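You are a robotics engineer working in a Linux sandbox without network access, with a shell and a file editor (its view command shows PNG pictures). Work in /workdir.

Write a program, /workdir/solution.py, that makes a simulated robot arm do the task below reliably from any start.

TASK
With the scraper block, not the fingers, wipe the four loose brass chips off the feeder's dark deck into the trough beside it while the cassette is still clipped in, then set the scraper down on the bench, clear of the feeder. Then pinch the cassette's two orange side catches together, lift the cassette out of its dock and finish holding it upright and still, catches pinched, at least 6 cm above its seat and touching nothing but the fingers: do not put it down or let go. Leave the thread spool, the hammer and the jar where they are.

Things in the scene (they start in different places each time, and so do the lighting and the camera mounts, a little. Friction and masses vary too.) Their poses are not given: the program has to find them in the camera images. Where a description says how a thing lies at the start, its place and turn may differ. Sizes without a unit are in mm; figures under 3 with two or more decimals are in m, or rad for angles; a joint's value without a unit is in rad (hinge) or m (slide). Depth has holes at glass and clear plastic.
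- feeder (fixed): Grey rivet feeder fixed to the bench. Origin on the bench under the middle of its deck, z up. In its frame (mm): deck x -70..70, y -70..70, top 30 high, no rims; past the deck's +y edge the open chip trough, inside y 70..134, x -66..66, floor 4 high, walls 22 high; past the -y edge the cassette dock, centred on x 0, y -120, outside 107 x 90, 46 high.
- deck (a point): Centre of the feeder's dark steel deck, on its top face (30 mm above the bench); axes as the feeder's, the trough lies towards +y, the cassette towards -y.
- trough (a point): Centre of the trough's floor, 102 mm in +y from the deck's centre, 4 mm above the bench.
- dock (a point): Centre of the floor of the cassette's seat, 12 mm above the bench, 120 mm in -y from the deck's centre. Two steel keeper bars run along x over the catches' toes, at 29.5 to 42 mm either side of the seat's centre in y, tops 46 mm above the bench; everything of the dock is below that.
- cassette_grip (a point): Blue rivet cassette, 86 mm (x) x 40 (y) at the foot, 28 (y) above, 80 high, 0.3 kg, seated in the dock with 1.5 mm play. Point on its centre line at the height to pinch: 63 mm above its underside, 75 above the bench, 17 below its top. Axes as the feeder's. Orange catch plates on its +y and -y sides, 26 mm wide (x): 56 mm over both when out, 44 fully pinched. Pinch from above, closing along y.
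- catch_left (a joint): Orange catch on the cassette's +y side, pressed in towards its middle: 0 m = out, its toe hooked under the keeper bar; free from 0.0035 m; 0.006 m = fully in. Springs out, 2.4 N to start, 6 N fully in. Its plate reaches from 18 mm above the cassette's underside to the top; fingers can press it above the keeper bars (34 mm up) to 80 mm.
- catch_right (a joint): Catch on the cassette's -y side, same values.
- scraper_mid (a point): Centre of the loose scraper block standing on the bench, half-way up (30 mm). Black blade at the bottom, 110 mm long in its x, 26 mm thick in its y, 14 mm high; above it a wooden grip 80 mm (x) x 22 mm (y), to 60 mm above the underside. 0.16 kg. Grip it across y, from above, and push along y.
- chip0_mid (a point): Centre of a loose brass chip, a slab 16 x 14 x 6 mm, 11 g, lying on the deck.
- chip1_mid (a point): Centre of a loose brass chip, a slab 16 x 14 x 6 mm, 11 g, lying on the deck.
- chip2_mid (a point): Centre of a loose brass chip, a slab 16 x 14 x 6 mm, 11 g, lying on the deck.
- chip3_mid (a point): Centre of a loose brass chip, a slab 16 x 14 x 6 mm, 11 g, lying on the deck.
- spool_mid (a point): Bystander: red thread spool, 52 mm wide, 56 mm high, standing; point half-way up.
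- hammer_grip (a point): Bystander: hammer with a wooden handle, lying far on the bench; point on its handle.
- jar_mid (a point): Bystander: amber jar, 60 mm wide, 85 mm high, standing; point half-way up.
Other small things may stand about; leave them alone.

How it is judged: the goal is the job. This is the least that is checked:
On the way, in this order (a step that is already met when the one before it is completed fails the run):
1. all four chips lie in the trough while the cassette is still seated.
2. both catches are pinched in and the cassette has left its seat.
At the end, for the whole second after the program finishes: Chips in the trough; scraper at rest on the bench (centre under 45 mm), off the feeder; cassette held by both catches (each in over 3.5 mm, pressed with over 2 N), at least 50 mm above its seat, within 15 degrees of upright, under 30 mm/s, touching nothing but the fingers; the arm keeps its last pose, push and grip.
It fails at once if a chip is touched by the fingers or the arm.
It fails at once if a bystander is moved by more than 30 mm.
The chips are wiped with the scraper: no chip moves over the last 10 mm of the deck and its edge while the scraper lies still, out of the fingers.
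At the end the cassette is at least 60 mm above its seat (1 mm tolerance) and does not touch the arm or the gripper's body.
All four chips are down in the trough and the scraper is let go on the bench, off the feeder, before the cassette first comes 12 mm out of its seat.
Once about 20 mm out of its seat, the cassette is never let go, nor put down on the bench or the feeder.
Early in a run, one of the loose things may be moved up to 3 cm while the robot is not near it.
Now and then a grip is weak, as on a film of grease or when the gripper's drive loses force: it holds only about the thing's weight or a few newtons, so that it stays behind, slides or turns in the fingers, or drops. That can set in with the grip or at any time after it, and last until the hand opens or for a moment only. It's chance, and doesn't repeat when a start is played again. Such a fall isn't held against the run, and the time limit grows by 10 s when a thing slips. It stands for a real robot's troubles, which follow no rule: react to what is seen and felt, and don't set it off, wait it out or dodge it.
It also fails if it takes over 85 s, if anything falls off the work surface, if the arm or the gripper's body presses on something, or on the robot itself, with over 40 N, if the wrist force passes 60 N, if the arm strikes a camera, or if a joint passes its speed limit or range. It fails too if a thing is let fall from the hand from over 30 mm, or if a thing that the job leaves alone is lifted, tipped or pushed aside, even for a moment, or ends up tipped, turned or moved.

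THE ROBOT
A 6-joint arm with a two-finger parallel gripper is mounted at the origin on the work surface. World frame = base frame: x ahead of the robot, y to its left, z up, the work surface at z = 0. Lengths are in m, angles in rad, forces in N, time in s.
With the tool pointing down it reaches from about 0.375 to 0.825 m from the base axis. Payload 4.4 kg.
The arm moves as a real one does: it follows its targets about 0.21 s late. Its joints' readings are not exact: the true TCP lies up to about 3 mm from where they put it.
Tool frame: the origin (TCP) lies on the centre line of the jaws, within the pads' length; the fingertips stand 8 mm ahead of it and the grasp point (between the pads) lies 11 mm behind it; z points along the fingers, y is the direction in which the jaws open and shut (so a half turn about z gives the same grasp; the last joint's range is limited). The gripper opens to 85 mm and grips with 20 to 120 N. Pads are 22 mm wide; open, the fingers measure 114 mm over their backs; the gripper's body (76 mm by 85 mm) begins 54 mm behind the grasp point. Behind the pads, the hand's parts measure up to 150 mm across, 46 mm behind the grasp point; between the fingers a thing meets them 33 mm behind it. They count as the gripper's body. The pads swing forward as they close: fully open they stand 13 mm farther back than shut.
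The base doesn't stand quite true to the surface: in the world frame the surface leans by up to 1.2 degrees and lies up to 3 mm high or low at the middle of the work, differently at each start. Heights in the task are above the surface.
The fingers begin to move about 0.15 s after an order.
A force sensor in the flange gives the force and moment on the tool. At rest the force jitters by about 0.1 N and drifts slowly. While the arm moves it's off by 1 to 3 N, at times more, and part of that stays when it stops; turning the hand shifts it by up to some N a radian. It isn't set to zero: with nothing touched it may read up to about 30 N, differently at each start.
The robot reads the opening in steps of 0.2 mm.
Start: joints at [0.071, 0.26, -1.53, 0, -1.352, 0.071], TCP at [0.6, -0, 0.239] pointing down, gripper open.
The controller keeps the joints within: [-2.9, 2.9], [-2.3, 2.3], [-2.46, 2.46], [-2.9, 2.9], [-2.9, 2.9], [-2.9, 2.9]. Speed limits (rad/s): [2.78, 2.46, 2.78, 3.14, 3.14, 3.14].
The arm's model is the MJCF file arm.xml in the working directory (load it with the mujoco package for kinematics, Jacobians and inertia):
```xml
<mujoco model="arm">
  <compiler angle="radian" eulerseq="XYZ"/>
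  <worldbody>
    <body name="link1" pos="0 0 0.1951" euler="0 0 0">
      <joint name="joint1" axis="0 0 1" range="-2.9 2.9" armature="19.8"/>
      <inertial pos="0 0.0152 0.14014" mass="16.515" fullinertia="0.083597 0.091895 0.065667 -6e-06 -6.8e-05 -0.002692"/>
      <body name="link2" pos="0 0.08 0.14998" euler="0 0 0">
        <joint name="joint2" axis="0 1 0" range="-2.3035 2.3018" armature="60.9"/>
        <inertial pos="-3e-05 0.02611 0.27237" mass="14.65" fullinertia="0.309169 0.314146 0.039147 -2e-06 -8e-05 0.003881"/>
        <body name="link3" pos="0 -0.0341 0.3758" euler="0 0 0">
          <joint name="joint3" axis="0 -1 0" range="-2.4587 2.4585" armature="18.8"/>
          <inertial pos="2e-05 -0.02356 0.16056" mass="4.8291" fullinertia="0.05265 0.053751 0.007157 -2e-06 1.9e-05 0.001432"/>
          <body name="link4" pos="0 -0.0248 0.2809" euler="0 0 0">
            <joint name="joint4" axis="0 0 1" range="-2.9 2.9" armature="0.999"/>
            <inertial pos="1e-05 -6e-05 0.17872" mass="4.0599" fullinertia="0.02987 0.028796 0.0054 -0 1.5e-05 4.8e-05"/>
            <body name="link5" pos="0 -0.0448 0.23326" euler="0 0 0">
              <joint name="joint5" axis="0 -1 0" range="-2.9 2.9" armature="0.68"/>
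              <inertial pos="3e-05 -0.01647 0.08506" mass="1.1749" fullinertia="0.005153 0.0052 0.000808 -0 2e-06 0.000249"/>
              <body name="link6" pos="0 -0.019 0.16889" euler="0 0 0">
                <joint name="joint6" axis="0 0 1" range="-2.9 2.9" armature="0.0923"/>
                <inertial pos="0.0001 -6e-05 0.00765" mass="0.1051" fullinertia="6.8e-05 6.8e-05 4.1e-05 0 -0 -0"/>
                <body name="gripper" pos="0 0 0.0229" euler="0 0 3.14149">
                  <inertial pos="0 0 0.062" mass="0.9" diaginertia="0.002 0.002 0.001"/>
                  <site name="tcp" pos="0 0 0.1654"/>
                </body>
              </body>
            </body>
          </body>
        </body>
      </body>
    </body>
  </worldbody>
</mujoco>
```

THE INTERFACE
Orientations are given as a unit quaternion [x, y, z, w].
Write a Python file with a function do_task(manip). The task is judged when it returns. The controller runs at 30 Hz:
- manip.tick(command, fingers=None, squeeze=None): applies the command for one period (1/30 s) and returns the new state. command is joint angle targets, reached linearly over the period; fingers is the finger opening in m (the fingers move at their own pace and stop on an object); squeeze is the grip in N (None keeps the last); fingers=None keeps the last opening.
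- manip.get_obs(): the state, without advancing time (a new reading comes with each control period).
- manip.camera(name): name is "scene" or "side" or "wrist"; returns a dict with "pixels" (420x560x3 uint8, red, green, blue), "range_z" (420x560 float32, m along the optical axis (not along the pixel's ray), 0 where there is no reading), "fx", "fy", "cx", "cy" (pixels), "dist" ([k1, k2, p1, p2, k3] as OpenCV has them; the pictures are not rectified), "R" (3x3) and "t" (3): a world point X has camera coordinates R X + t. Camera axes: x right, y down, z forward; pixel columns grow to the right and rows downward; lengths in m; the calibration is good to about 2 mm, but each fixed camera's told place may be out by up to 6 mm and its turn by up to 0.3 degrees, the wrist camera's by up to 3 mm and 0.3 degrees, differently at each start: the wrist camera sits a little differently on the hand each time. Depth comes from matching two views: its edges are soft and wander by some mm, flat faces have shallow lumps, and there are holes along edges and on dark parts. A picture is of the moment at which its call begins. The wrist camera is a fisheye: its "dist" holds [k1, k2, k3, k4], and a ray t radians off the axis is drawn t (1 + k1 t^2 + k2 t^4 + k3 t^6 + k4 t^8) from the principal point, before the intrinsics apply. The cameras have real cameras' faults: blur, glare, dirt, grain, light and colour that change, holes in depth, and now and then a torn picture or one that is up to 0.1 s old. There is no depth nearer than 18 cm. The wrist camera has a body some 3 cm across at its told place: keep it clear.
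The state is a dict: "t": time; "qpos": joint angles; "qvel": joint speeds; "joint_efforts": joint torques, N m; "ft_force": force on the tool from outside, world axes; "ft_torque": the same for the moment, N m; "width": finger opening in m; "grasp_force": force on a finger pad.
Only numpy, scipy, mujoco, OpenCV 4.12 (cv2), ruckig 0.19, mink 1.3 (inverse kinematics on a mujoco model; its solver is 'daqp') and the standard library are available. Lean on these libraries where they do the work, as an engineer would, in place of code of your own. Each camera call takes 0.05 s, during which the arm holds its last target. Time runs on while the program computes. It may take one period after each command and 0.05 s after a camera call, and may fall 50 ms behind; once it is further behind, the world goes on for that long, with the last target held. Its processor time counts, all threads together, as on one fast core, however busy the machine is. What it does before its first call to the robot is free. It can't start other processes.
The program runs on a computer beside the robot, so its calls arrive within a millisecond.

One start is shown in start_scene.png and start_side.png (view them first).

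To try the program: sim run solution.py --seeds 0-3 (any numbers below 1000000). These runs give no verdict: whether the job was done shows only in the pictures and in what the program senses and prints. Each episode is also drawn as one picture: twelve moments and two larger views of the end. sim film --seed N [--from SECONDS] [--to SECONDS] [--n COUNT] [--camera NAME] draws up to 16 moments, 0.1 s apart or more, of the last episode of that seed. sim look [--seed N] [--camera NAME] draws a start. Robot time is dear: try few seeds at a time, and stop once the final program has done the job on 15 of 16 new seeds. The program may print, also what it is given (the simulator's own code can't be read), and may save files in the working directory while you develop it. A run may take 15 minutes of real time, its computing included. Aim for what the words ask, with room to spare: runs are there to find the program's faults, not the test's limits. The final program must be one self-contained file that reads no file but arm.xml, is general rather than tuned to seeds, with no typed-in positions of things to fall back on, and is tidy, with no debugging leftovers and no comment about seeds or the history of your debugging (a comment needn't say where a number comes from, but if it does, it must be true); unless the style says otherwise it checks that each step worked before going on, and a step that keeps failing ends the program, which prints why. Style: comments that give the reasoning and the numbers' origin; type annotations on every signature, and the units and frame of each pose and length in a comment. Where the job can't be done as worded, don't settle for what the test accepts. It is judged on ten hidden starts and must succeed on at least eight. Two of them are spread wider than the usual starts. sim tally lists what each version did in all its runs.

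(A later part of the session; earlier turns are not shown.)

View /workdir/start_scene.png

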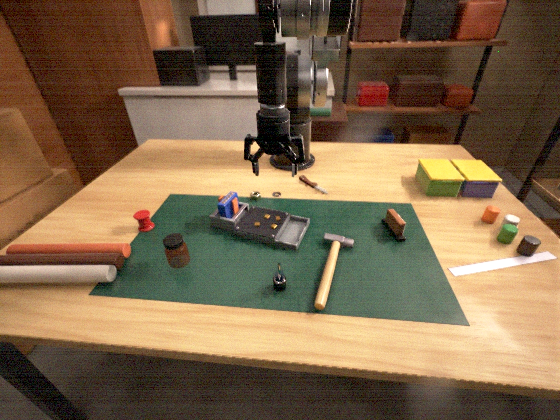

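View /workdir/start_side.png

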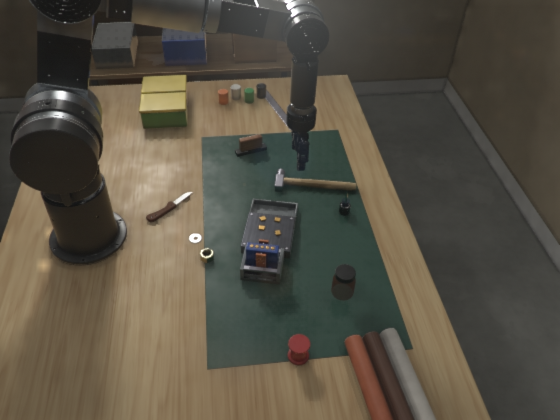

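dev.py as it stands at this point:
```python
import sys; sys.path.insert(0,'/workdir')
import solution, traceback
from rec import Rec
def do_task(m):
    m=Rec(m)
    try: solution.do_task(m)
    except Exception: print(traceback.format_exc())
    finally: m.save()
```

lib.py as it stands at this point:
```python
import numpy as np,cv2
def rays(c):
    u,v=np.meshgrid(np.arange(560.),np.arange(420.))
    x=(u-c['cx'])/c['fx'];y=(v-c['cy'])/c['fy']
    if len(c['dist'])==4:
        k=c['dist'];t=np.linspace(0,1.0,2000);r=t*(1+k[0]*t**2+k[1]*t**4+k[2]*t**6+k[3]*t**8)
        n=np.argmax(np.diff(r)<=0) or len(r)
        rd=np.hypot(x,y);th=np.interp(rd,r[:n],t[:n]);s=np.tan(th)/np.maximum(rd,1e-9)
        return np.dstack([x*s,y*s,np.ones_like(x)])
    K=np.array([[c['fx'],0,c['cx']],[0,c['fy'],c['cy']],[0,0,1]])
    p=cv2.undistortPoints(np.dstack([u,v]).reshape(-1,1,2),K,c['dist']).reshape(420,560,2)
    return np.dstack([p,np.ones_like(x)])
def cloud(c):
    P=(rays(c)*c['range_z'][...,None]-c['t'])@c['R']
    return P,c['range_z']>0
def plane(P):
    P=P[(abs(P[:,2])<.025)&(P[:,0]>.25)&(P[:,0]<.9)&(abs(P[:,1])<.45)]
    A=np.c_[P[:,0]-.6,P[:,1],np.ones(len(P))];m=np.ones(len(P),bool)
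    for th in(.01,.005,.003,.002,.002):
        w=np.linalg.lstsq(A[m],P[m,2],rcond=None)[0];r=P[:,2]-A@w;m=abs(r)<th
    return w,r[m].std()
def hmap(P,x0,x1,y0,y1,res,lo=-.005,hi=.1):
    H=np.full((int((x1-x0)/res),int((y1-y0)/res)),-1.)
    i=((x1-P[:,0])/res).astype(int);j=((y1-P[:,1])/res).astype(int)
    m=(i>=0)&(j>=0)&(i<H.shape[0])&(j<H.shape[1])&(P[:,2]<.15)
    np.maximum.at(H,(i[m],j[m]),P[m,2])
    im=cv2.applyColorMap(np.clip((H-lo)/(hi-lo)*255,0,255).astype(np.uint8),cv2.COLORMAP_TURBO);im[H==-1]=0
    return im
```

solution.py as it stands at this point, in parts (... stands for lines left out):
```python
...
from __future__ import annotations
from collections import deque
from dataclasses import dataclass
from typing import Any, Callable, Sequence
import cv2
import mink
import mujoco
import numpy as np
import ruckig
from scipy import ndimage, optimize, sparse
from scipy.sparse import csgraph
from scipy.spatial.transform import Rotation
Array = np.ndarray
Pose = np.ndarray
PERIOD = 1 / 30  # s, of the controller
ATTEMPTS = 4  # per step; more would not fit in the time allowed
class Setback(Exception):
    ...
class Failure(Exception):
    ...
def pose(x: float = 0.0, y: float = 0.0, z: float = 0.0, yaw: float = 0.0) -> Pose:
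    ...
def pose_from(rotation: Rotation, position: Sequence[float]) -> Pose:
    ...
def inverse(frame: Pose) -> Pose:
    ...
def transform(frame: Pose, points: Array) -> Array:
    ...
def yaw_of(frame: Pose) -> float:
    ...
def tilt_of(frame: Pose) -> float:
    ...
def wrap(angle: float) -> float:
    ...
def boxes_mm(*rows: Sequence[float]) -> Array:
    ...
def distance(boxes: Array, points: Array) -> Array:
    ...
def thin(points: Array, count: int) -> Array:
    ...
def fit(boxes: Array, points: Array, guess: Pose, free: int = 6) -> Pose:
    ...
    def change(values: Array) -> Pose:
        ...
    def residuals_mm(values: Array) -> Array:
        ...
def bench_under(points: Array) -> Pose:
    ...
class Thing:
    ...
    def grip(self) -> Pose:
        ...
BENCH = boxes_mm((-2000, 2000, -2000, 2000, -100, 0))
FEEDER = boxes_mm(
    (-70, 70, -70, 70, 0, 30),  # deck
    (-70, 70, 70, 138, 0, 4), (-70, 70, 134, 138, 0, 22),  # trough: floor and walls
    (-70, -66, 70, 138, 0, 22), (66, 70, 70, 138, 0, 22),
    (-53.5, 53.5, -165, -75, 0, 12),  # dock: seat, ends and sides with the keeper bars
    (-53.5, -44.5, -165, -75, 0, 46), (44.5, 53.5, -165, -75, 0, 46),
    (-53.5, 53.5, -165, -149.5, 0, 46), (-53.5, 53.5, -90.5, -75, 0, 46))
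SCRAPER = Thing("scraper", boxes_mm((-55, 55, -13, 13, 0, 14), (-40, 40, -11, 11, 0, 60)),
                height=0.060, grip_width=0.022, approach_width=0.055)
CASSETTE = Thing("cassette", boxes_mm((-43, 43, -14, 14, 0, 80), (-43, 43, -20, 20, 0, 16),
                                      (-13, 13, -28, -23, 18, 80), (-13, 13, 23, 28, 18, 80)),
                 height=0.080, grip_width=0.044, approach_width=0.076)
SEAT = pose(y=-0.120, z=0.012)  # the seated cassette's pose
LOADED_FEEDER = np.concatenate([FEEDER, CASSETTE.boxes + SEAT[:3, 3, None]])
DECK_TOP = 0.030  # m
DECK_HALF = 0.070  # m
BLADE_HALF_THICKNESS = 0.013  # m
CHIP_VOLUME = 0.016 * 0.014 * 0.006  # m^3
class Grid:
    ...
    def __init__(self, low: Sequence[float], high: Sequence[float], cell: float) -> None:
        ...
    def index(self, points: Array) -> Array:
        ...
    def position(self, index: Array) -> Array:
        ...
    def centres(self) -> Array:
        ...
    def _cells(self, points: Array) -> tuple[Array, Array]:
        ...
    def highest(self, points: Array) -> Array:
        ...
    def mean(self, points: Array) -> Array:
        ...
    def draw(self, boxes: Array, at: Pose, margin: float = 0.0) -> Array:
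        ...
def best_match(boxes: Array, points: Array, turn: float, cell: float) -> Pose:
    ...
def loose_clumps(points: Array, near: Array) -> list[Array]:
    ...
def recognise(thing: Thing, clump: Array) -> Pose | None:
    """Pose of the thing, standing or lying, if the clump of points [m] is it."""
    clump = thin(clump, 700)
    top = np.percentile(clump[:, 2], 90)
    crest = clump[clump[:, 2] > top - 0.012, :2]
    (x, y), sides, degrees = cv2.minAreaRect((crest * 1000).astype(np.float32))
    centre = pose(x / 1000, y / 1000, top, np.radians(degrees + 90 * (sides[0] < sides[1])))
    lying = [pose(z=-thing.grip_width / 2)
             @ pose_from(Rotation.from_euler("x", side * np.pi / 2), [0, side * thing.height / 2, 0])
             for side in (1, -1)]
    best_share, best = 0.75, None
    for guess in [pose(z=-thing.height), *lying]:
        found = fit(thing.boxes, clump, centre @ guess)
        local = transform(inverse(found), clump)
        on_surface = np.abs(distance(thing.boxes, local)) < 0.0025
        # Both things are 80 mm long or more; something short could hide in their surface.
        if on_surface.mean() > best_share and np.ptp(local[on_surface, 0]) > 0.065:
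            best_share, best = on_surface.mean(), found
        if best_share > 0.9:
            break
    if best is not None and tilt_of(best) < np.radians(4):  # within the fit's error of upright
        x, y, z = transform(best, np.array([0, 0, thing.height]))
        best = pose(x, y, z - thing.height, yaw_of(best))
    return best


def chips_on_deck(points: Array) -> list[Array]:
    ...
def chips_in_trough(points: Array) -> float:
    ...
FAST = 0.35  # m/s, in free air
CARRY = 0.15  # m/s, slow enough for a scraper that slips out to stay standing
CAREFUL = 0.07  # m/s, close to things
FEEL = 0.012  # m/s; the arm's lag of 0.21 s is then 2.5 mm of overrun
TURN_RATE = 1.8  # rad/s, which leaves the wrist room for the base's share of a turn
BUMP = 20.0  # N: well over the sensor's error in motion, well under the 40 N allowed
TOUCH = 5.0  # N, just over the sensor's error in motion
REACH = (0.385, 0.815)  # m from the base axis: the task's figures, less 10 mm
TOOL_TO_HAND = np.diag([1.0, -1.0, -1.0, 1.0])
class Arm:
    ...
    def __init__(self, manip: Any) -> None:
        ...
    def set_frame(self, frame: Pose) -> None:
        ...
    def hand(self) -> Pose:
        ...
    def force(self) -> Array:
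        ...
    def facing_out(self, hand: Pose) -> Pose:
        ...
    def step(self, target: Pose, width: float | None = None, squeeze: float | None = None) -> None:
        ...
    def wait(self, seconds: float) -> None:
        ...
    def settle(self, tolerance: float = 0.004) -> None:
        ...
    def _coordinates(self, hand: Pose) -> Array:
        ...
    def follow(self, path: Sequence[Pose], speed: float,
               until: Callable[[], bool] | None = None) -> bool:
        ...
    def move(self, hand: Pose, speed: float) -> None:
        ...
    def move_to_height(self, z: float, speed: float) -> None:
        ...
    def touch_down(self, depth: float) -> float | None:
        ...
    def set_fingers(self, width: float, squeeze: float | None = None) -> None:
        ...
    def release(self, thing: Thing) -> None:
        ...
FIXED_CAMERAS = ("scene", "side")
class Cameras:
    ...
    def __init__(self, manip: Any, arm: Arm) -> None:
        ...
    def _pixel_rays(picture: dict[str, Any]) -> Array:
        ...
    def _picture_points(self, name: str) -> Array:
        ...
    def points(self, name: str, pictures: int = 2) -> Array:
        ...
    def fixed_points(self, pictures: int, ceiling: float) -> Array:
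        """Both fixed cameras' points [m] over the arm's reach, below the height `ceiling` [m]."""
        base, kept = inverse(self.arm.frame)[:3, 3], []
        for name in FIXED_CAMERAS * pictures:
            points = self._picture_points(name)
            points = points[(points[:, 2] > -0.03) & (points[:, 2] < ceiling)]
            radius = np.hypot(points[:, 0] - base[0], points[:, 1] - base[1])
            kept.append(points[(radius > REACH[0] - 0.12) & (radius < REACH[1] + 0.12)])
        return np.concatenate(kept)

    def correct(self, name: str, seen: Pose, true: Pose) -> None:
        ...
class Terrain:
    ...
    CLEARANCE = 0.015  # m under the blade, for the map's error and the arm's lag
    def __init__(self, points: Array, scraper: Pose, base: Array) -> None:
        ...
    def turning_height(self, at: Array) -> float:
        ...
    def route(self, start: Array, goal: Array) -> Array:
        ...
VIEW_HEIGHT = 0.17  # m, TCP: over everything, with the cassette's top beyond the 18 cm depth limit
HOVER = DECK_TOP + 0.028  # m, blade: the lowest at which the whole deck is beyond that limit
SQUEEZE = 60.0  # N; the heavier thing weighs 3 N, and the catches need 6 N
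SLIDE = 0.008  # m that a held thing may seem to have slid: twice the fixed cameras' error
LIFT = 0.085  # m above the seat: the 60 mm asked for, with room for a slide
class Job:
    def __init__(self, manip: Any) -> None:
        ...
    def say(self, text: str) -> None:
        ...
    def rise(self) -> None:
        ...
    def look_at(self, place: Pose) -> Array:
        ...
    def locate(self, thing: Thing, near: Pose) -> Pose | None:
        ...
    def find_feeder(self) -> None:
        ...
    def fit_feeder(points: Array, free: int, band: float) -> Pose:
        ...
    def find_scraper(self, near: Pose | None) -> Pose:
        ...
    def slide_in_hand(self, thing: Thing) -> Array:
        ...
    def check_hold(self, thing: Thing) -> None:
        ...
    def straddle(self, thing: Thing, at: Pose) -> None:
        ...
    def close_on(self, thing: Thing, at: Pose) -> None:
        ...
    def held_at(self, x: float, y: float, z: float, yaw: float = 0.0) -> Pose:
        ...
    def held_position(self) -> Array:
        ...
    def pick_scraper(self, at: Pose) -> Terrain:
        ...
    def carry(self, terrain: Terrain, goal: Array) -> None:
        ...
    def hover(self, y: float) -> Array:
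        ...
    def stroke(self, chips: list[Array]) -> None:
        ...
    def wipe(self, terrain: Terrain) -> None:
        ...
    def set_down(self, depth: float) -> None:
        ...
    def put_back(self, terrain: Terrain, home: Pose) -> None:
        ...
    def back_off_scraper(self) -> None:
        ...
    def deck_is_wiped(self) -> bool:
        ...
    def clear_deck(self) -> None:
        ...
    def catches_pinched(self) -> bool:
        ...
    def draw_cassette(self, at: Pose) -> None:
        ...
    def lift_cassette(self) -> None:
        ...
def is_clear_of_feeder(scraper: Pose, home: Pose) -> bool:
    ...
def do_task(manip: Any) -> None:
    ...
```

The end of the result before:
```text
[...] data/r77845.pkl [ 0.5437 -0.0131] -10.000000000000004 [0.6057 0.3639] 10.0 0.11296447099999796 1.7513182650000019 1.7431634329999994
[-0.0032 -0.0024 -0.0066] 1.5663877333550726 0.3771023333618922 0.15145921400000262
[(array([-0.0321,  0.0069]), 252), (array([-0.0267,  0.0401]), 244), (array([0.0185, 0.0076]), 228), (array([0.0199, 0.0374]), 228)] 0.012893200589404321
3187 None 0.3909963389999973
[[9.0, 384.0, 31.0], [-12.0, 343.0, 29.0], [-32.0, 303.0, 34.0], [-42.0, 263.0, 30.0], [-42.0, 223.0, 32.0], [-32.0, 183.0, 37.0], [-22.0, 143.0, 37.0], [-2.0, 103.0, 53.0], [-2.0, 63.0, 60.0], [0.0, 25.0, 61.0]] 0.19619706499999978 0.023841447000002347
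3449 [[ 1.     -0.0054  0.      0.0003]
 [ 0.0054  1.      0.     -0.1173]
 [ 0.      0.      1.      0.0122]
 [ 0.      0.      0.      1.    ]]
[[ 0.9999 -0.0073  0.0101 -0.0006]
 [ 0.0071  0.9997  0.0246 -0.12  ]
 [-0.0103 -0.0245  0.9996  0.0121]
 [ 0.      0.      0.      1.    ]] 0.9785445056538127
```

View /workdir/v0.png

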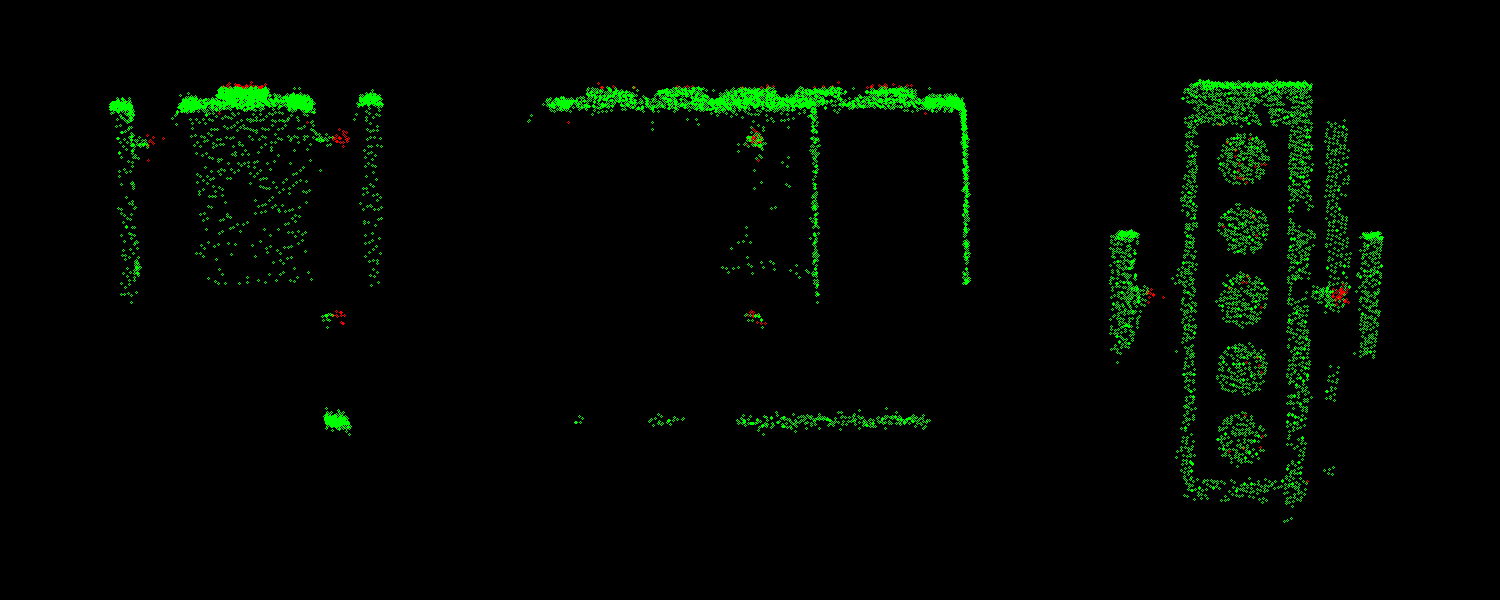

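```bash
cd /workdir; cat > ed.py <<'E'
s=open('/workdir/solution.py').read()
def rep(a,b):
    global s
    assert s.count(a)==1,(s.count(a),a); s=s.replace(a,b)
def between(a,b,new):
    global s
    i=s.index(a); j=s.index(b,i); s=s[:i]+new+s[j:]
def save(): open('/workdir/solution.py','w').write(s)
E
python - <<'E'
from ed import *
between("    (x, y), sides, degrees","    lying = ",'''    axes = np.linalg.eigh(np.cov(crest.T))[1]  # columns: across it and along it
    x, y = axes @ np.percentile(crest @ axes, [2, 98], axis=0).mean(0)
    centre = pose(x, y, top, np.arctan2(axes[1, 1], axes[0, 1]))
''')
between("        base, kept =","        return np.concatenate(kept)",'''        kept = []
        for name in FIXED_CAMERAS * pictures:
            points = self._picture_points(name)
            points = points[(points[:, 2] > -0.03) & (points[:, 2] < ceiling)]
            x, y, _ = transform(self.arm.frame, points).T
            radius = np.hypot(x, y)
            kept.append(points[(x > 0.1) & (radius > REACH[0] - 0.12) & (radius < REACH[1] + 0.12)])
''')
rep("points [m] over the arm's reach, below the height `ceiling` [m].","points [m] within reach ahead of the base, below `ceiling` [m].")
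save()
E
OMP_NUM_THREADS=1 python off.py | cut -c1-170; time sim run dev.py --seeds 1-2
```

```text
data/p0_1175_93625.pkl [ 0.5    -0.0564] -10.000000000000004 [ 0.365  -0.3284] 0.0 0.894004241 1.360825391 0.6934767820000003
[ 0.001  -0.0093  0.0013] -4.1463315292110785 0.6957933158060121 0.12095389500000042
[(array([-0.026 ,  0.0022]), 256), (array([-0.0153,  0.043 ]), 208), (array([0.0204, 0.0021]), 224), (array([0.0194, 0.0409]), 228)] 0.0
3961 None 0.18947268600000022
[[-66.0, -288.0, 15.0], [-31.0, -250.0, 15.0], [9.0, -240.0, 15.0], [49.0, -240.0, 15.0], [89.0, -220.0, 15.0], [129.0, -200.0, 46.0], [149.0, -160.0, 15.0], [149.0, -120
data/p1_1176_94841.pkl [ 0.588  -0.0211] 10.0 [ 0.515  -0.3881] 160.0 0.700560748 1.1748479219999997 0.6916532570000005
[-0.0121  0.0037  0.002 ] 4.685226374059918 0.28988456504239857 0.15875665599999955
[(array([-0.0303,  0.0385]), 224), (array([-0.0232, -0.0063]), 236), (array([0.017 , 0.0049]), 212), (array([0.023 , 0.0371]), 260)] 0.03711010890723426
4479 (array([-0.0004, -0.1198,  0.0121]), np.float64(-179.56374697363412), 0.0) 0.0301315639999995
[[-152.0, -341.0, 25.0], [-151.0, -301.0, 25.0], [-151.0, -261.0, 25.0], [-141.0, -221.0, 15.0], [-141.0, -181.0, 15.0], [-141.0, -141.0, 15.0], [-141.0, -101.0, 15.0], [
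data/r76627.pkl [0.4679 0.1337] -10.000000000000004 [ 0.3949 -0.4483] 20.0 0.1298377129999988 1.186615746000001 0.6375438659999997
[ 0.0103  0.001  -0.0066] -4.32188674880327 0.30371602356693406 0.13549294299999914
[(array([-0.0153,  0.0469]), 236), (array([0.0213, 0.0062]), 160), (array([0.025, 0.047]), 260)] 0.0
2462 (array([-0.0001, -0.1167,  0.0118]), np.float64(179.21895837796015), 0.0) 0.06530227200000027
[[63.0, -584.0, 37.0], [58.0, -547.0, 37.0], [68.0, -507.0, 34.0], [98.0, -467.0, 27.0], [98.0, -427.0, 27.0], [98.0, -387.0, 27.0], [101.0, -347.0, 27.0], [118.0, -307.0
data/r77845.pkl [ 0.548  -0.0131] -10.000000000000004 [0.605  0.3639] 10.0 0.10349633200000063 1.2605513849999994 0.6482378320000013
[-0.0074 -0.0033 -0.0068] 1.597971834520435 0.42367564643356814 0.1314620780000002
[(array([-0.0319,  0.0069]), 256), (array([-0.0269,  0.0403]), 232), (array([0.0185, 0.0075]), 224), (array([0.0197, 0.0374]), 224)] 0.012758493273671588
3186 None 0.16383860699999886
[[9.0, 384.0, 31.0], [-19.0, 338.0, 31.0], [-39.0, 298.0, 31.0], [-39.0, 258.0, 31.0], [-39.0, 218.0, 32.0], [-35.0, 178.0, 37.0], [-22.0, 138.0, 37.0], [1.0, 98.0, 58.0]
3439 [[-1.      0.005   0.      0.0001]
 [-0.005  -1.      0.     -0.1188]
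 [ 0.      0.      1.      0.0121]
 [ 0.      0.      0.      1.    ]]
[[ 0.9999 -0.0051  0.0088 -0.0006]
 [ 0.005   1.      0.0076 -0.1194]
 [-0.0088 -0.0076  0.9999  0.0121]
 [ 0.      0.      0.      1.    ]] 0.9738296016283804
seed 1: ran (7.32 s, 1.34 s of it while the program computed)
  peaks (forces smoothed over 0.04 s; joint_speed as a share of its limit): {'wrist_N': 1.09, 'joint_speed': 0.58}
  printed:
    log 57726
      5.4 s  stopped: nothing in view has the feeder's shape
seed 2: stopped at 13.88 s: the force at the wrist passed 60 N (13.88 s, 1.62 s of it while the program computed)
  peaks (forces smoothed over 0.04 s; joint_speed as a share of its limit): {'wrist_N': 61.64, 'joint_speed': 0.58}
  printed:
    log 01894
      5.5 s  feeder at [ 0.503 -0.063 -0.003] m, turned -14 deg
      8.8 s  scraper at [-0.069 -0.279 -0.001] m, tilted 0 deg
     11.8 s  DBG close [ 1.7 -0.4  7.3] [0.    0.    0.032] w 0.0218 g 21.6
     12.6 s  the hand met something in its way
seed 1 drawn, picture: /workdir/pics/film_6_1.png
seed 2 drawn, picture: /workdir/pics/film_6_2.png
2 run

real	1m4.381s
user	0m0.040s
sys	0m0.024s
```

View /workdir/pics/film_6_2.png

```bash
cd /workdir; cat > tr.py <<'E'
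import pickle,sys,numpy as np,mujoco
np.set_printoptions(precision=1,suppress=True,linewidth=170,floatmode='fixed')
log,pics=pickle.load(open(f'data/r{sys.argv[1]}.pkl','rb'));a,b=map(float,sys.argv[2:4]);st=int(sys.argv[4]) if len(sys.argv)>4 else 2
M=mujoco.MjModel.from_xml_path('arm.xml');D=mujoco.MjData(M)
def fk(q): D.qpos[:]=q;mujoco.mj_kinematics(M,D);return D.site_xpos[0]*1000
L=[l for l in log if a<=l[3]['t']<=b];f0=L[0][3]['ft_force'];t0=L[0][3]['ft_torque']
for q,fi,sq,o in L[::st]: print('%.2f'%o['t'],fk(q),'err',fk(o['qpos'])-fk(q),'F',o['ft_force']-f0,'T',(o['ft_torque']-t0)*10,'w %.1f g %.1f'%(o['width']*1000,o['grasp_force']))
E
python tr.py 01894 10 14; ls data
```

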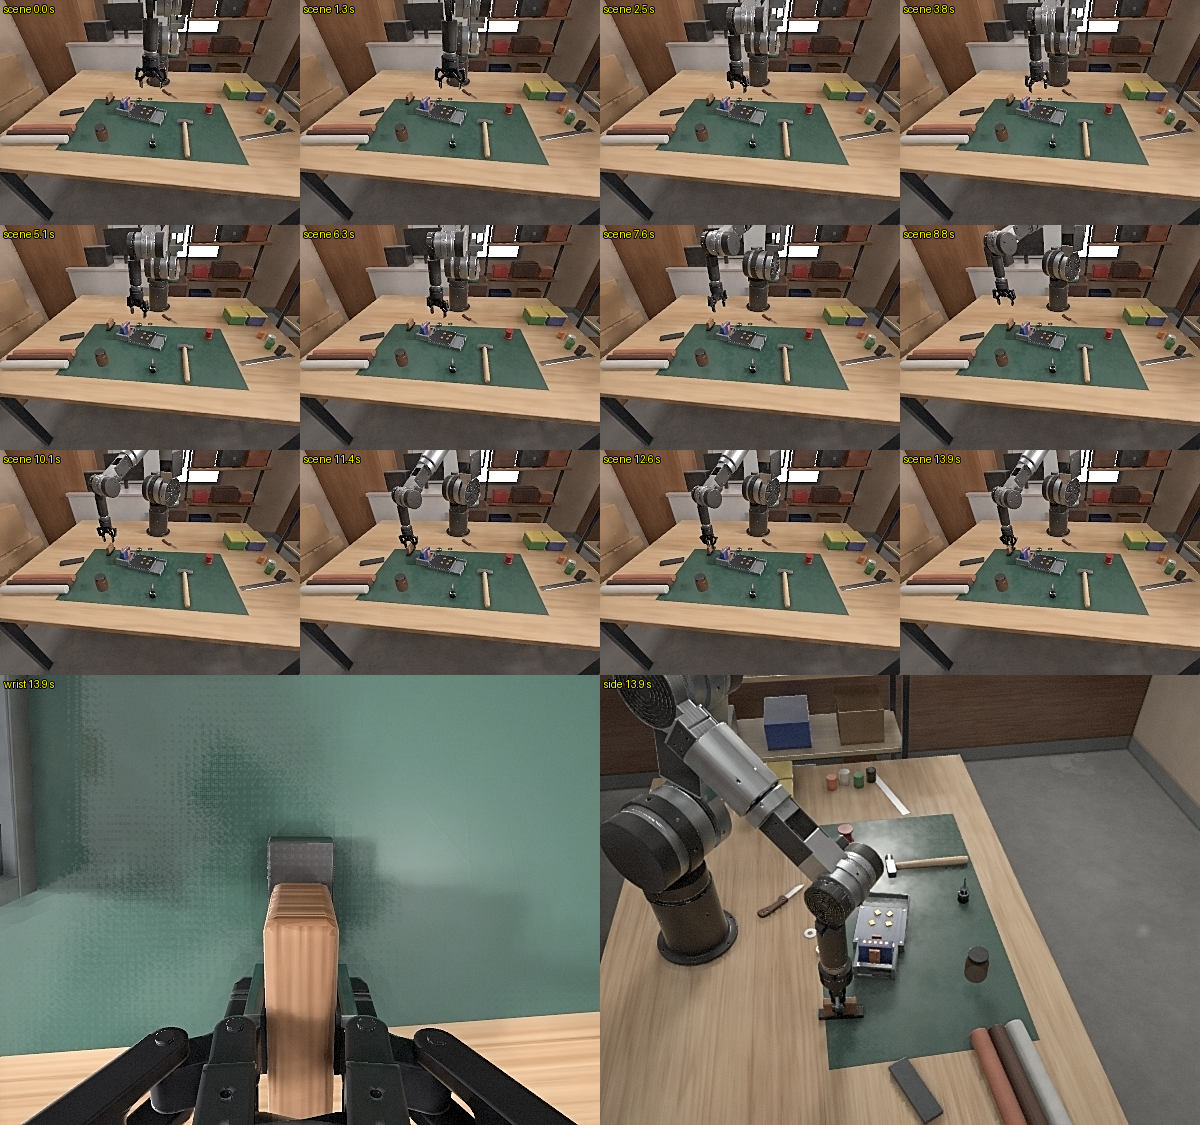

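```text
10.02 [ 367.9 -318.5   79.1] err [-0.3 -1.3  5.7] F [0.0 0.0 0.0] T [0.0 0.0 0.0] w 55.0 g 0.0
10.08 [ 367.9 -318.5   75.2] err [ 0.6 -1.4  9.0] F [0.4 0.0 0.3] T [ 0.1 -0.0  0.1] w 55.0 g 0.0
10.15 [ 367.9 -318.5   70.6] err [ 1.3 -1.7 12.8] F [ 0.2 -0.1 -0.1] T [0.1 0.1 0.0] w 55.0 g 0.0
10.22 [ 367.9 -318.4   65.9] err [ 1.9 -2.0 15.9] F [ 0.3 -0.1  0.7] T [ 0.0 -0.0 -0.1] w 55.0 g 0.0
10.28 [ 367.9 -318.4   61.3] err [ 2.1 -2.1 17.4] F [0.6 0.0 0.5] T [0.0 0.1 0.0] w 55.0 g 0.0
10.35 [ 367.9 -318.3   56.6] err [ 1.7 -1.8 17.3] F [0.3 0.0 0.3] T [-0.0 -0.0  0.0] w 55.0 g 0.0
10.42 [ 367.9 -318.3   51.9] err [ 1.0 -1.2 16.2] F [-0.1 -0.1  0.8] T [-0.0  0.1  0.1] w 55.0 g 0.0
10.48 [ 367.9 -318.2   47.3] err [ 0.2 -0.7 14.8] F [-0.2  0.0 -0.2] T [ 0.1  0.1 -0.0] w 55.0 g 0.0
10.55 [ 367.9 -318.2   42.6] err [-0.5 -0.2 13.6] F [ 0.7  0.5 -0.1] T [-0.1  0.1  0.1] w 55.0 g 0.0
10.62 [ 367.9 -318.1   38.0] err [-0.8  0.0 13.0] F [ 0.8  0.3 -0.1] T [-0.0 -0.0 -0.0] w 55.0 g 0.0
10.68 [ 367.9 -318.1   33.4] err [-0.8 -0.0 12.9] F [ 0.6  0.8 -0.3] T [-0.1  0.2  0.1] w 55.0 g 0.0
10.75 [ 367.9 -318.1   29.6] err [-0.6 -0.2 12.5] F [ 0.9  0.4 -0.2] T [-0.1  0.1  0.0] w 55.0 g 0.0
10.82 [ 367.9 -318.0   26.9] err [-0.3 -0.4 11.2] F [ 0.6 -0.7  0.5] T [-0.0  0.1  0.0] w 55.0 g 0.0
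10.88 [ 367.9 -318.0   25.2] err [-0.3 -0.4  9.0] F [-0.4 -0.6  0.3] T [-0.0  0.1 -0.0] w 55.0 g 0.0
10.95 [ 367.9 -318.0   24.6] err [-0.4 -0.3  6.1] F [ 0.8 -0.4  0.3] T [-0.0  0.1  0.1] w 55.0 g 0.0
11.02 [ 367.9 -318.0   24.5] err [-0.6 -0.1  3.3] F [ 0.2 -0.3  0.4] T [-0.1  0.1  0.0] w 55.0 g 0.0
11.08 [ 367.9 -318.0   24.5] err [-0.8  0.0  1.3] F [ 0.5 -0.2  0.5] T [-0.0  0.1 -0.0] w 55.0 g 0.0
11.15 [ 367.9 -318.0   24.5] err [-0.8 -0.0  0.4] F [ 0.5  0.2 -0.2] T [-0.1  0.1  0.1] w 55.0 g 0.0
11.22 [ 367.9 -318.0   24.5] err [-0.5 -0.2  0.2] F [0.4 0.6 0.7] T [-0.1  0.1  0.0] w 55.0 g 0.0
11.28 [ 367.9 -318.0   24.5] err [-0.3 -0.3  0.2] F [0.2 0.6 0.9] T [-0.1  0.1 -0.0] w 55.0 g 0.0
11.35 [ 367.9 -318.0   24.5] err [-0.2 -0.4  0.2] F [0.5 0.1 0.7] T [-0.2 -0.0  0.2] w 55.0 g 0.0
11.42 [ 367.9 -318.0   24.5] err [-0.1 -0.5  0.2] F [0.8 0.3 0.4] T [-0.1 -0.0  0.1] w 53.7 g 0.0
11.48 [ 367.9 -318.0   24.5] err [-0.0 -0.3  0.2] F [0.5 0.2 0.4] T [-0.1 -0.0  0.0] w 44.4 g 0.0
11.55 [ 367.9 -318.0   24.5] err [ 0.1 -0.1  0.1] F [0.5 0.2 0.5] T [0.0 0.1 0.1] w 34.3 g 0.0
11.62 [ 367.9 -318.0   24.5] err [ 0.1 -0.1  0.2] F [ 0.4 -3.6  1.3] T [-4.3  0.2 -0.0] w 24.2 g 0.5
11.68 [ 367.9 -318.0   24.5] err [ 0.2 -0.2  0.2] F [ 1.8 -0.6  7.4] T [ 0.9 -2.3  0.0] w 21.8 g 21.5
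11.75 [ 367.9 -318.0   24.5] err [ 0.2 -0.2  0.2] F [ 2.0 -0.4  7.7] T [ 1.0 -2.5  0.1] w 21.8 g 21.6
11.82 [ 367.9 -318.0   24.5] err [ 0.2 -0.2  0.2] F [ 0.7 -0.4 19.6] T [ 2.4 -0.4  0.3] w 21.4 g 59.4
11.88 [ 367.9 -318.0   24.5] err [ 0.2 -0.2  0.2] F [ 0.8 -0.3 19.5] T [ 2.1 -0.4  0.2] w 21.4 g 59.4
11.95 [ 367.9 -318.0   24.5] err [ 0.2 -0.2  0.2] F [ 0.7 -0.4 19.9] T [ 2.1 -0.4  0.2] w 21.4 g 59.4
12.02 [ 367.9 -318.0   24.5] err [ 0.2 -0.2  0.2] F [ 0.7 -0.2 19.4] T [ 2.2 -0.4  0.3] w 21.4 g 59.4
12.08 [ 367.9 -318.0   24.5] err [ 0.2 -0.2  0.2] F [ 0.6 -0.4 19.9] T [ 2.2 -0.5  0.2] w 21.4 g 59.4
12.15 [ 367.9 -318.0   24.6] err [ 0.2 -0.2  0.1] F [ 0.8 -0.1 20.1] T [ 2.2 -0.4  0.2] w 21.4 g 59.4
12.22 [ 367.9 -318.0   25.4] err [ 0.2 -0.2 -0.6] F [ 0.8 -0.3 20.0] T [ 2.2 -0.4  0.2] w 21.4 g 59.4
12.28 [ 367.9 -318.0   27.1] err [ 0.2 -0.2 -2.4] F [ 0.7 -0.3 19.7] T [ 2.1 -0.4  0.2] w 21.4 g 59.4
12.35 [ 367.9 -318.1   30.0] err [ 0.2 -0.1 -5.2] F [ 1.1 -0.5 19.6] T [ 2.1 -0.5  0.1] w 21.4 g 59.4
12.42 [ 367.9 -318.1   33.6] err [ 0.2 -0.1 -8.8] F [ 0.9 -0.2 19.4] T [ 2.1 -0.5  0.2] w 21.4 g 59.4
12.48 [ 367.9 -318.1   37.4] err [  0.3  -0.1 -12.4] F [ 0.4 -0.3 -2.3] T [0.2 0.5 0.2] w 21.4 g 58.6
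12.55 [ 367.9 -318.2   40.6] err [ -0.5   0.5 -14.5] F [ 0.8 -0.9 -2.7] T [-0.0 -0.1  0.1] w 21.4 g 58.6
12.62 [ 367.4 -317.7   26.2] err [-1.2  1.0  2.6] F [ 0.1 -0.1 -2.1] T [0.6 0.7 0.1] w 21.4 g 58.6
12.68 [ 367.4 -317.7   26.2] err [-0.3  0.3  5.1] F [ 0.2 -0.2 -1.1] T [-0.1 -0.2  0.0] w 21.4 g 58.6
12.75 [ 367.4 -317.7   26.2] err [-0.0  0.1  5.6] F [ 0.2  0.2 -2.6] T [0.2 0.3 0.0] w 21.4 g 58.6
12.82 [ 367.4 -317.7   26.2] err [-0.1  0.1  5.4] F [-0.3  0.3 -1.8] T [0.4 0.5 0.0] w 21.4 g 58.6
12.88 [ 367.4 -317.7   26.2] err [ 0.6 -0.4  4.7] F [ 0.4  0.3 -1.7] T [-0.1 -0.2 -0.0] w 21.4 g 58.6
12.95 [ 367.4 -317.7   26.2] err [ 0.6 -0.4  3.4] F [ 0.8 -0.6 -1.7] T [-0.1 -0.0 -0.0] w 21.4 g 58.6
13.02 [ 367.4 -317.7   26.2] err [ 0.3 -0.2  2.0] F [ 0.4 -0.1 -1.9] T [0.0 0.0 0.1] w 21.4 g 58.6
13.08 [ 367.4 -317.7   26.2] err [-0.1  0.1  0.9] F [ 0.8 -0.0 -2.4] T [0.0 0.1 0.1] w 21.4 g 58.6
13.15 [ 367.4 -317.7   26.2] err [-0.3  0.3  0.1] F [ 0.8  0.0 -1.7] T [0.0 0.1 0.0] w 21.4 g 58.6
13.22 [ 367.4 -317.7   26.2] err [-0.3  0.3 -0.2] F [ 0.3 -0.1 -2.0] T [ 0.0  0.0 -0.0] w 21.4 g 58.6
13.28 [ 367.4 -317.7   26.2] err [-0.3  0.2 -0.2] F [ 0.6 -0.1 -1.7] T [0.1 0.1 0.0] w 21.4 g 58.6
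13.35 [ 367.4 -317.6   26.1] err [-0.2  0.2 -0.1] F [ 0.1 -0.2 -2.0] T [-0.0  0.1  0.1] w 21.4 g 58.6
13.42 [ 367.4 -317.6   25.9] err [-0.2  0.2  0.1] F [ 0.0 -0.2 -1.6] T [0.1 0.0 0.1] w 21.4 g 58.6
13.48 [ 367.4 -317.6   25.5] err [-0.1  0.1  0.5] F [ 0.1 -0.3 -1.4] T [-0.0 -0.0  0.0] w 21.4 g 58.6
13.55 [ 367.4 -317.6   24.9] err [-0.0  0.0  1.0] F [ 0.2 -0.1 -2.0] T [-0.1  0.0 -0.0] w 21.4 g 58.6
13.62 [ 367.4 -317.6   24.2] err [ 0.1 -0.1  1.8] F [ 0.4 -0.0 -1.4] T [-0.1  0.0 -0.0] w 21.4 g 58.6
13.68 [ 367.4 -317.6   23.4] err [ 0.4 -0.3  2.6] F [ 0.4  0.1 -1.6] T [-0.0 -0.0  0.1] w 21.4 g 58.6
13.75 [ 367.4 -317.6   22.6] err [ 0.6 -0.4  3.0] F [ 0.4  0.3 -1.7] T [-0.1  0.0  0.0] w 21.4 g 58.6
13.82 [ 367.4 -317.6   21.8] err [ 0.6 -0.5  3.1] F [ 0.8 -0.2 -1.5] T [-0.0  0.1  0.1] w 21.4 g 58.6
p0_1175_93625.pkl
p1_1176_94841.pkl
r01894.pkl
r57726.pkl
r76627.pkl
r77845.pkl
```

```bash
cd /workdir; cat > idn.py <<'E'
import pickle,sys,numpy as np,mujoco,cv2
from scipy.optimize import least_squares
np.set_printoptions(precision=3,suppress=True,linewidth=170)
M=mujoco.MjModel.from_xml_path('arm.xml');D=mujoco.MjData(M)
def plot(rows,fn,W=1600,h=170):
    im=np.full((h*len(rows),W,3),255,np.uint8)
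    for k,(name,t,ys) in enumerate(rows):
        lo=min(np.min(y) for y in ys);hi=max(np.max(y) for y in ys)+1e-9
        cv2.line(im,(0,int(k*h+h-5-(0-lo)/(hi-lo)*(h-10))),(W,int(k*h+h-5-(0-lo)/(hi-lo)*(h-10))),(200,200,200))
        for s in range(int(t[0])+1,int(t[-1])+1):
            x=int((s-t[0])/(t[-1]-t[0])*W);cv2.line(im,(x,k*h),(x,k*h+h),(230,230,230));cv2.putText(im,str(s),(x,k*h+h-2),0,.35,(0,0,0))
        for y,c in zip(ys,((0,0,220),(0,160,0),(220,0,0),(0,0,0))):
            cv2.polylines(im,[np.c_[(t-t[0])/(t[-1]-t[0])*W,k*h+h-5-(y-lo)/(hi-lo)*(h-10)].astype(np.int32)],False,c)
        cv2.putText(im,f'{name} {lo:.4g}..{hi:.4g}',(5,k*h+14),0,.5,(0,0,0))
    cv2.imwrite(fn,im)
if __name__=='__main__':
  log,pics=pickle.load(open(f'data/r{sys.argv[1]}.pkl','rb'))
  t=np.array([l[3]['t'] for l in log]);c=np.array([l[0] for l in log]);q=np.array([l[3]['qpos'] for l in log]);v=np.array([l[3]['qvel'] for l in log]);e=np.array([l[3]['joint_efforts'] for l in log])
  g=[]
  for qq in q: D.qpos[:]=qq;mujoco.mj_forward(M,D);g.append(D.qfrc_bias.copy())
  g=np.array(g)
  tt=np.arange(t[0],t[-1],.002)
  from scipy.signal import lfilter
  def sim(j,p):
    u=np.interp(tt-p[0],t,c[:,j]);u0=u[0];u=u-u0
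    for T in p[1:]: a=np.exp(-.002/abs(T));u=lfilter([1-a],[1,-a],u)
    return np.interp(t,tt,u+u0)
  rows=[]
  for j in range(6):
    p=least_squares(lambda p:sim(j,p)-q[:,j],[.08,.1,.02]).x;print(j,p)
    if j==5:P=p
  for j in (0,1,2,4):
    rows+=[(f'j{j+1} resid mrad(red), cmd vel/40(green)',t,[(q[:,j]-sim(j,P))*1000,np.gradient(sim(j,P),t)*25]),(f'j{j+1} effort-grav',t,[e[:,j]-g[:,j]])]
  plot(rows,'v0.png',h=130)
E
python idn.py 01894
```

View /workdir/v0.png

```text
0 [0.081 0.094 0.038]
1 [0.137 0.045 0.045]
2 [0.121 0.102 0.   ]
3 [0.006 0.569 0.   ]
4 [0.051 0.115 0.054]
5 [0.048 0.121 0.042]
```

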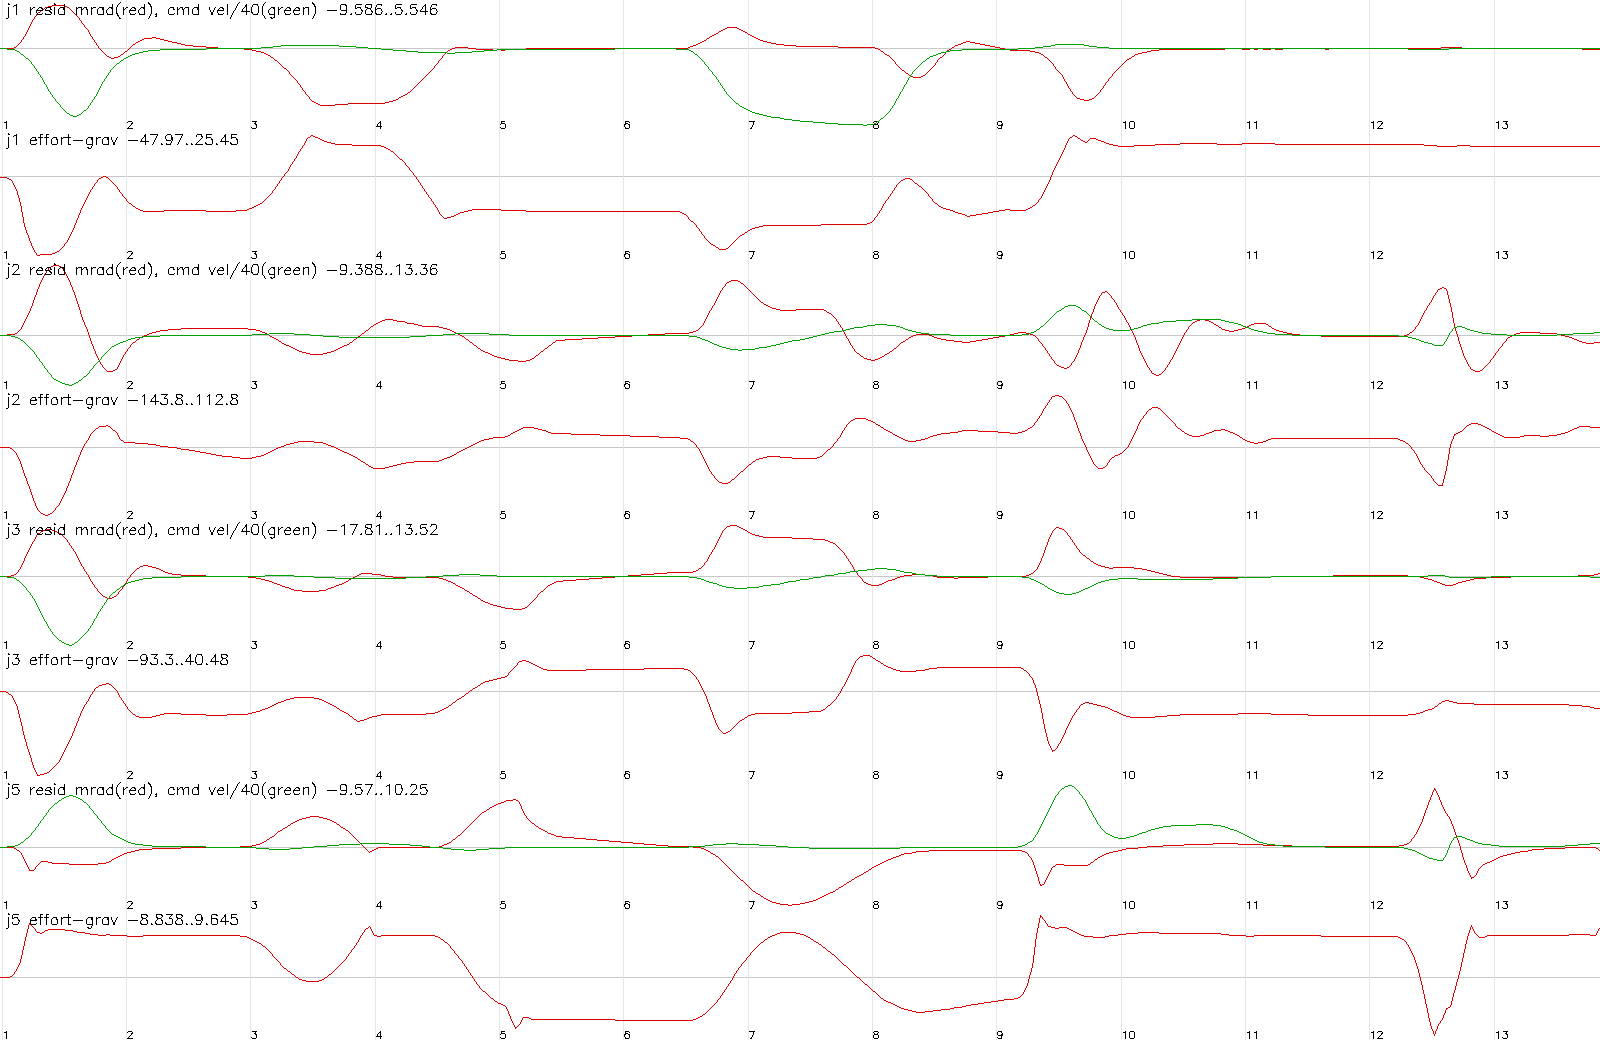

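```bash
cd /workdir; cat > rp.py <<'E'
import pickle,sys,numpy as np, solution as S, cv2
from lib import hmap
np.set_printoptions(precision=4,suppress=True,linewidth=170)
class Replay:
    def __init__(s,n): s.log,s.pics=pickle.load(open(f'data/r{n}.pkl','rb')); s.i=0; s.k=0
    def get_obs(s): return s.pics[0][2]
    def tick(s,q,fingers=None,squeeze=None):
        if s.k<len(s.pics) and s.log[min(s.i,len(s.log)-1)][3]['t']>s.pics[s.k][1]+1e-6: return s.log[s.i-1][3]
        s.i+=1; return s.log[min(s.i,len(s.log))-1][3]
    def camera(s,n):
        while s.pics[s.k][0]!=n: s.k+=1
        p=s.pics[s.k]; s.k+=1
        while s.i<len(s.log) and s.log[s.i][3]['t']<=p[1]+1e-6: s.i+=1
        return p[3]
if __name__=='__main__':
    old=S.Job.fit_feeder; ims=[]
    def ff(points,free,band):
        ims.append(cv2.resize(hmap(points,-.15,.15,-.22,.2,.003),None,fx=4,fy=4,interpolation=0));cv2.imwrite('v0.png',np.vstack([np.hstack((ims+[ims[0]*0]*4)[k:k+2]) for k in (0,2)]))
        x,y,z=points.T;p=S.thin(points[(np.abs(x) < 0.10) & (y > -0.19) & (y < 0.16) & (z < 0.11)],2000);model=np.concatenate([S.LOADED_FEEDER,S.BENCH])
        f=S.fit(model,p,S.pose(),free);L=S.transform(S.inverse(f),p);on=abs(S.distance(model,L))<band
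        print(len(p),f[:3,3],np.degrees(S.yaw_of(f)),np.degrees(S.tilt_of(f)),on.mean(),(on&(L[:,2]>.042)).mean())
        return f
    S.Job.fit_feeder=staticmethod(ff)
    for n in sys.argv[1:]: ims.clear(); S.Job(Replay(n)).find_feeder()
E
python rp.py 01894 57726
```

View /workdir/v0.png

```text
2000 [ 0.0002 -0.0059  0.0006] -3.93062940535546 0.6513722883891139 0.9775 0.1325
2000 [ 0.0073 -0.0058  0.0007] -4.254558794516584 0.42720791880517517 0.9735 0.1095
2000 [-0.0011  0.0057  0.    ] 0.0 0.0 0.9105 0.0915
2000 [0.0082 0.0095 0.    ] 0.0 0.0 0.936 0.1245
  5.5 s  feeder at [ 0.503 -0.063 -0.003] m, turned -14 deg
2000 [-0.0127  0.002   0.002 ] 4.729829352223811 0.29837050108096597 0.981 0.1245
2000 [-0.0096 -0.0012  0.0019] 5.4473979684236085 0.5045380105850794 0.976 0.1375
2000 [0.0032 0.0007 0.    ] 0.0 0.0 0.722 0.061
Traceback (most recent call last):
  File "/workdir/rp.py", line 24, in <module>
    for n in sys.argv[1:]: ims.clear(); S.Job(Replay(n)).find_feeder()
                                        ~~~~~~~~~~~~~~~~~~~~~~~~~~~~^^
  File "/workdir/solution.py", line 665, in find_feeder
    shift = self.fit_feeder(cameras.points(name, 1), free=2, band=0.006)
                            ~~~~~~~~~~~~~~^^^^^^^^^
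  File "/workdir/solution.py", line 518, in points
    return np.concatenate([self._picture_points(name) for _ in range(pictures)])
                           ~~~~~~~~~~~~~~~~~~~~^^^^^^
  File "/workdir/solution.py", line 504, in _picture_points
    picture = self.manip.camera(name)
  File "/workdir/rp.py", line 11, in camera
    while s.pics[s.k][0]!=n: s.k+=1
          ~~~~~~^^^^^
IndexError: list index out of range
```

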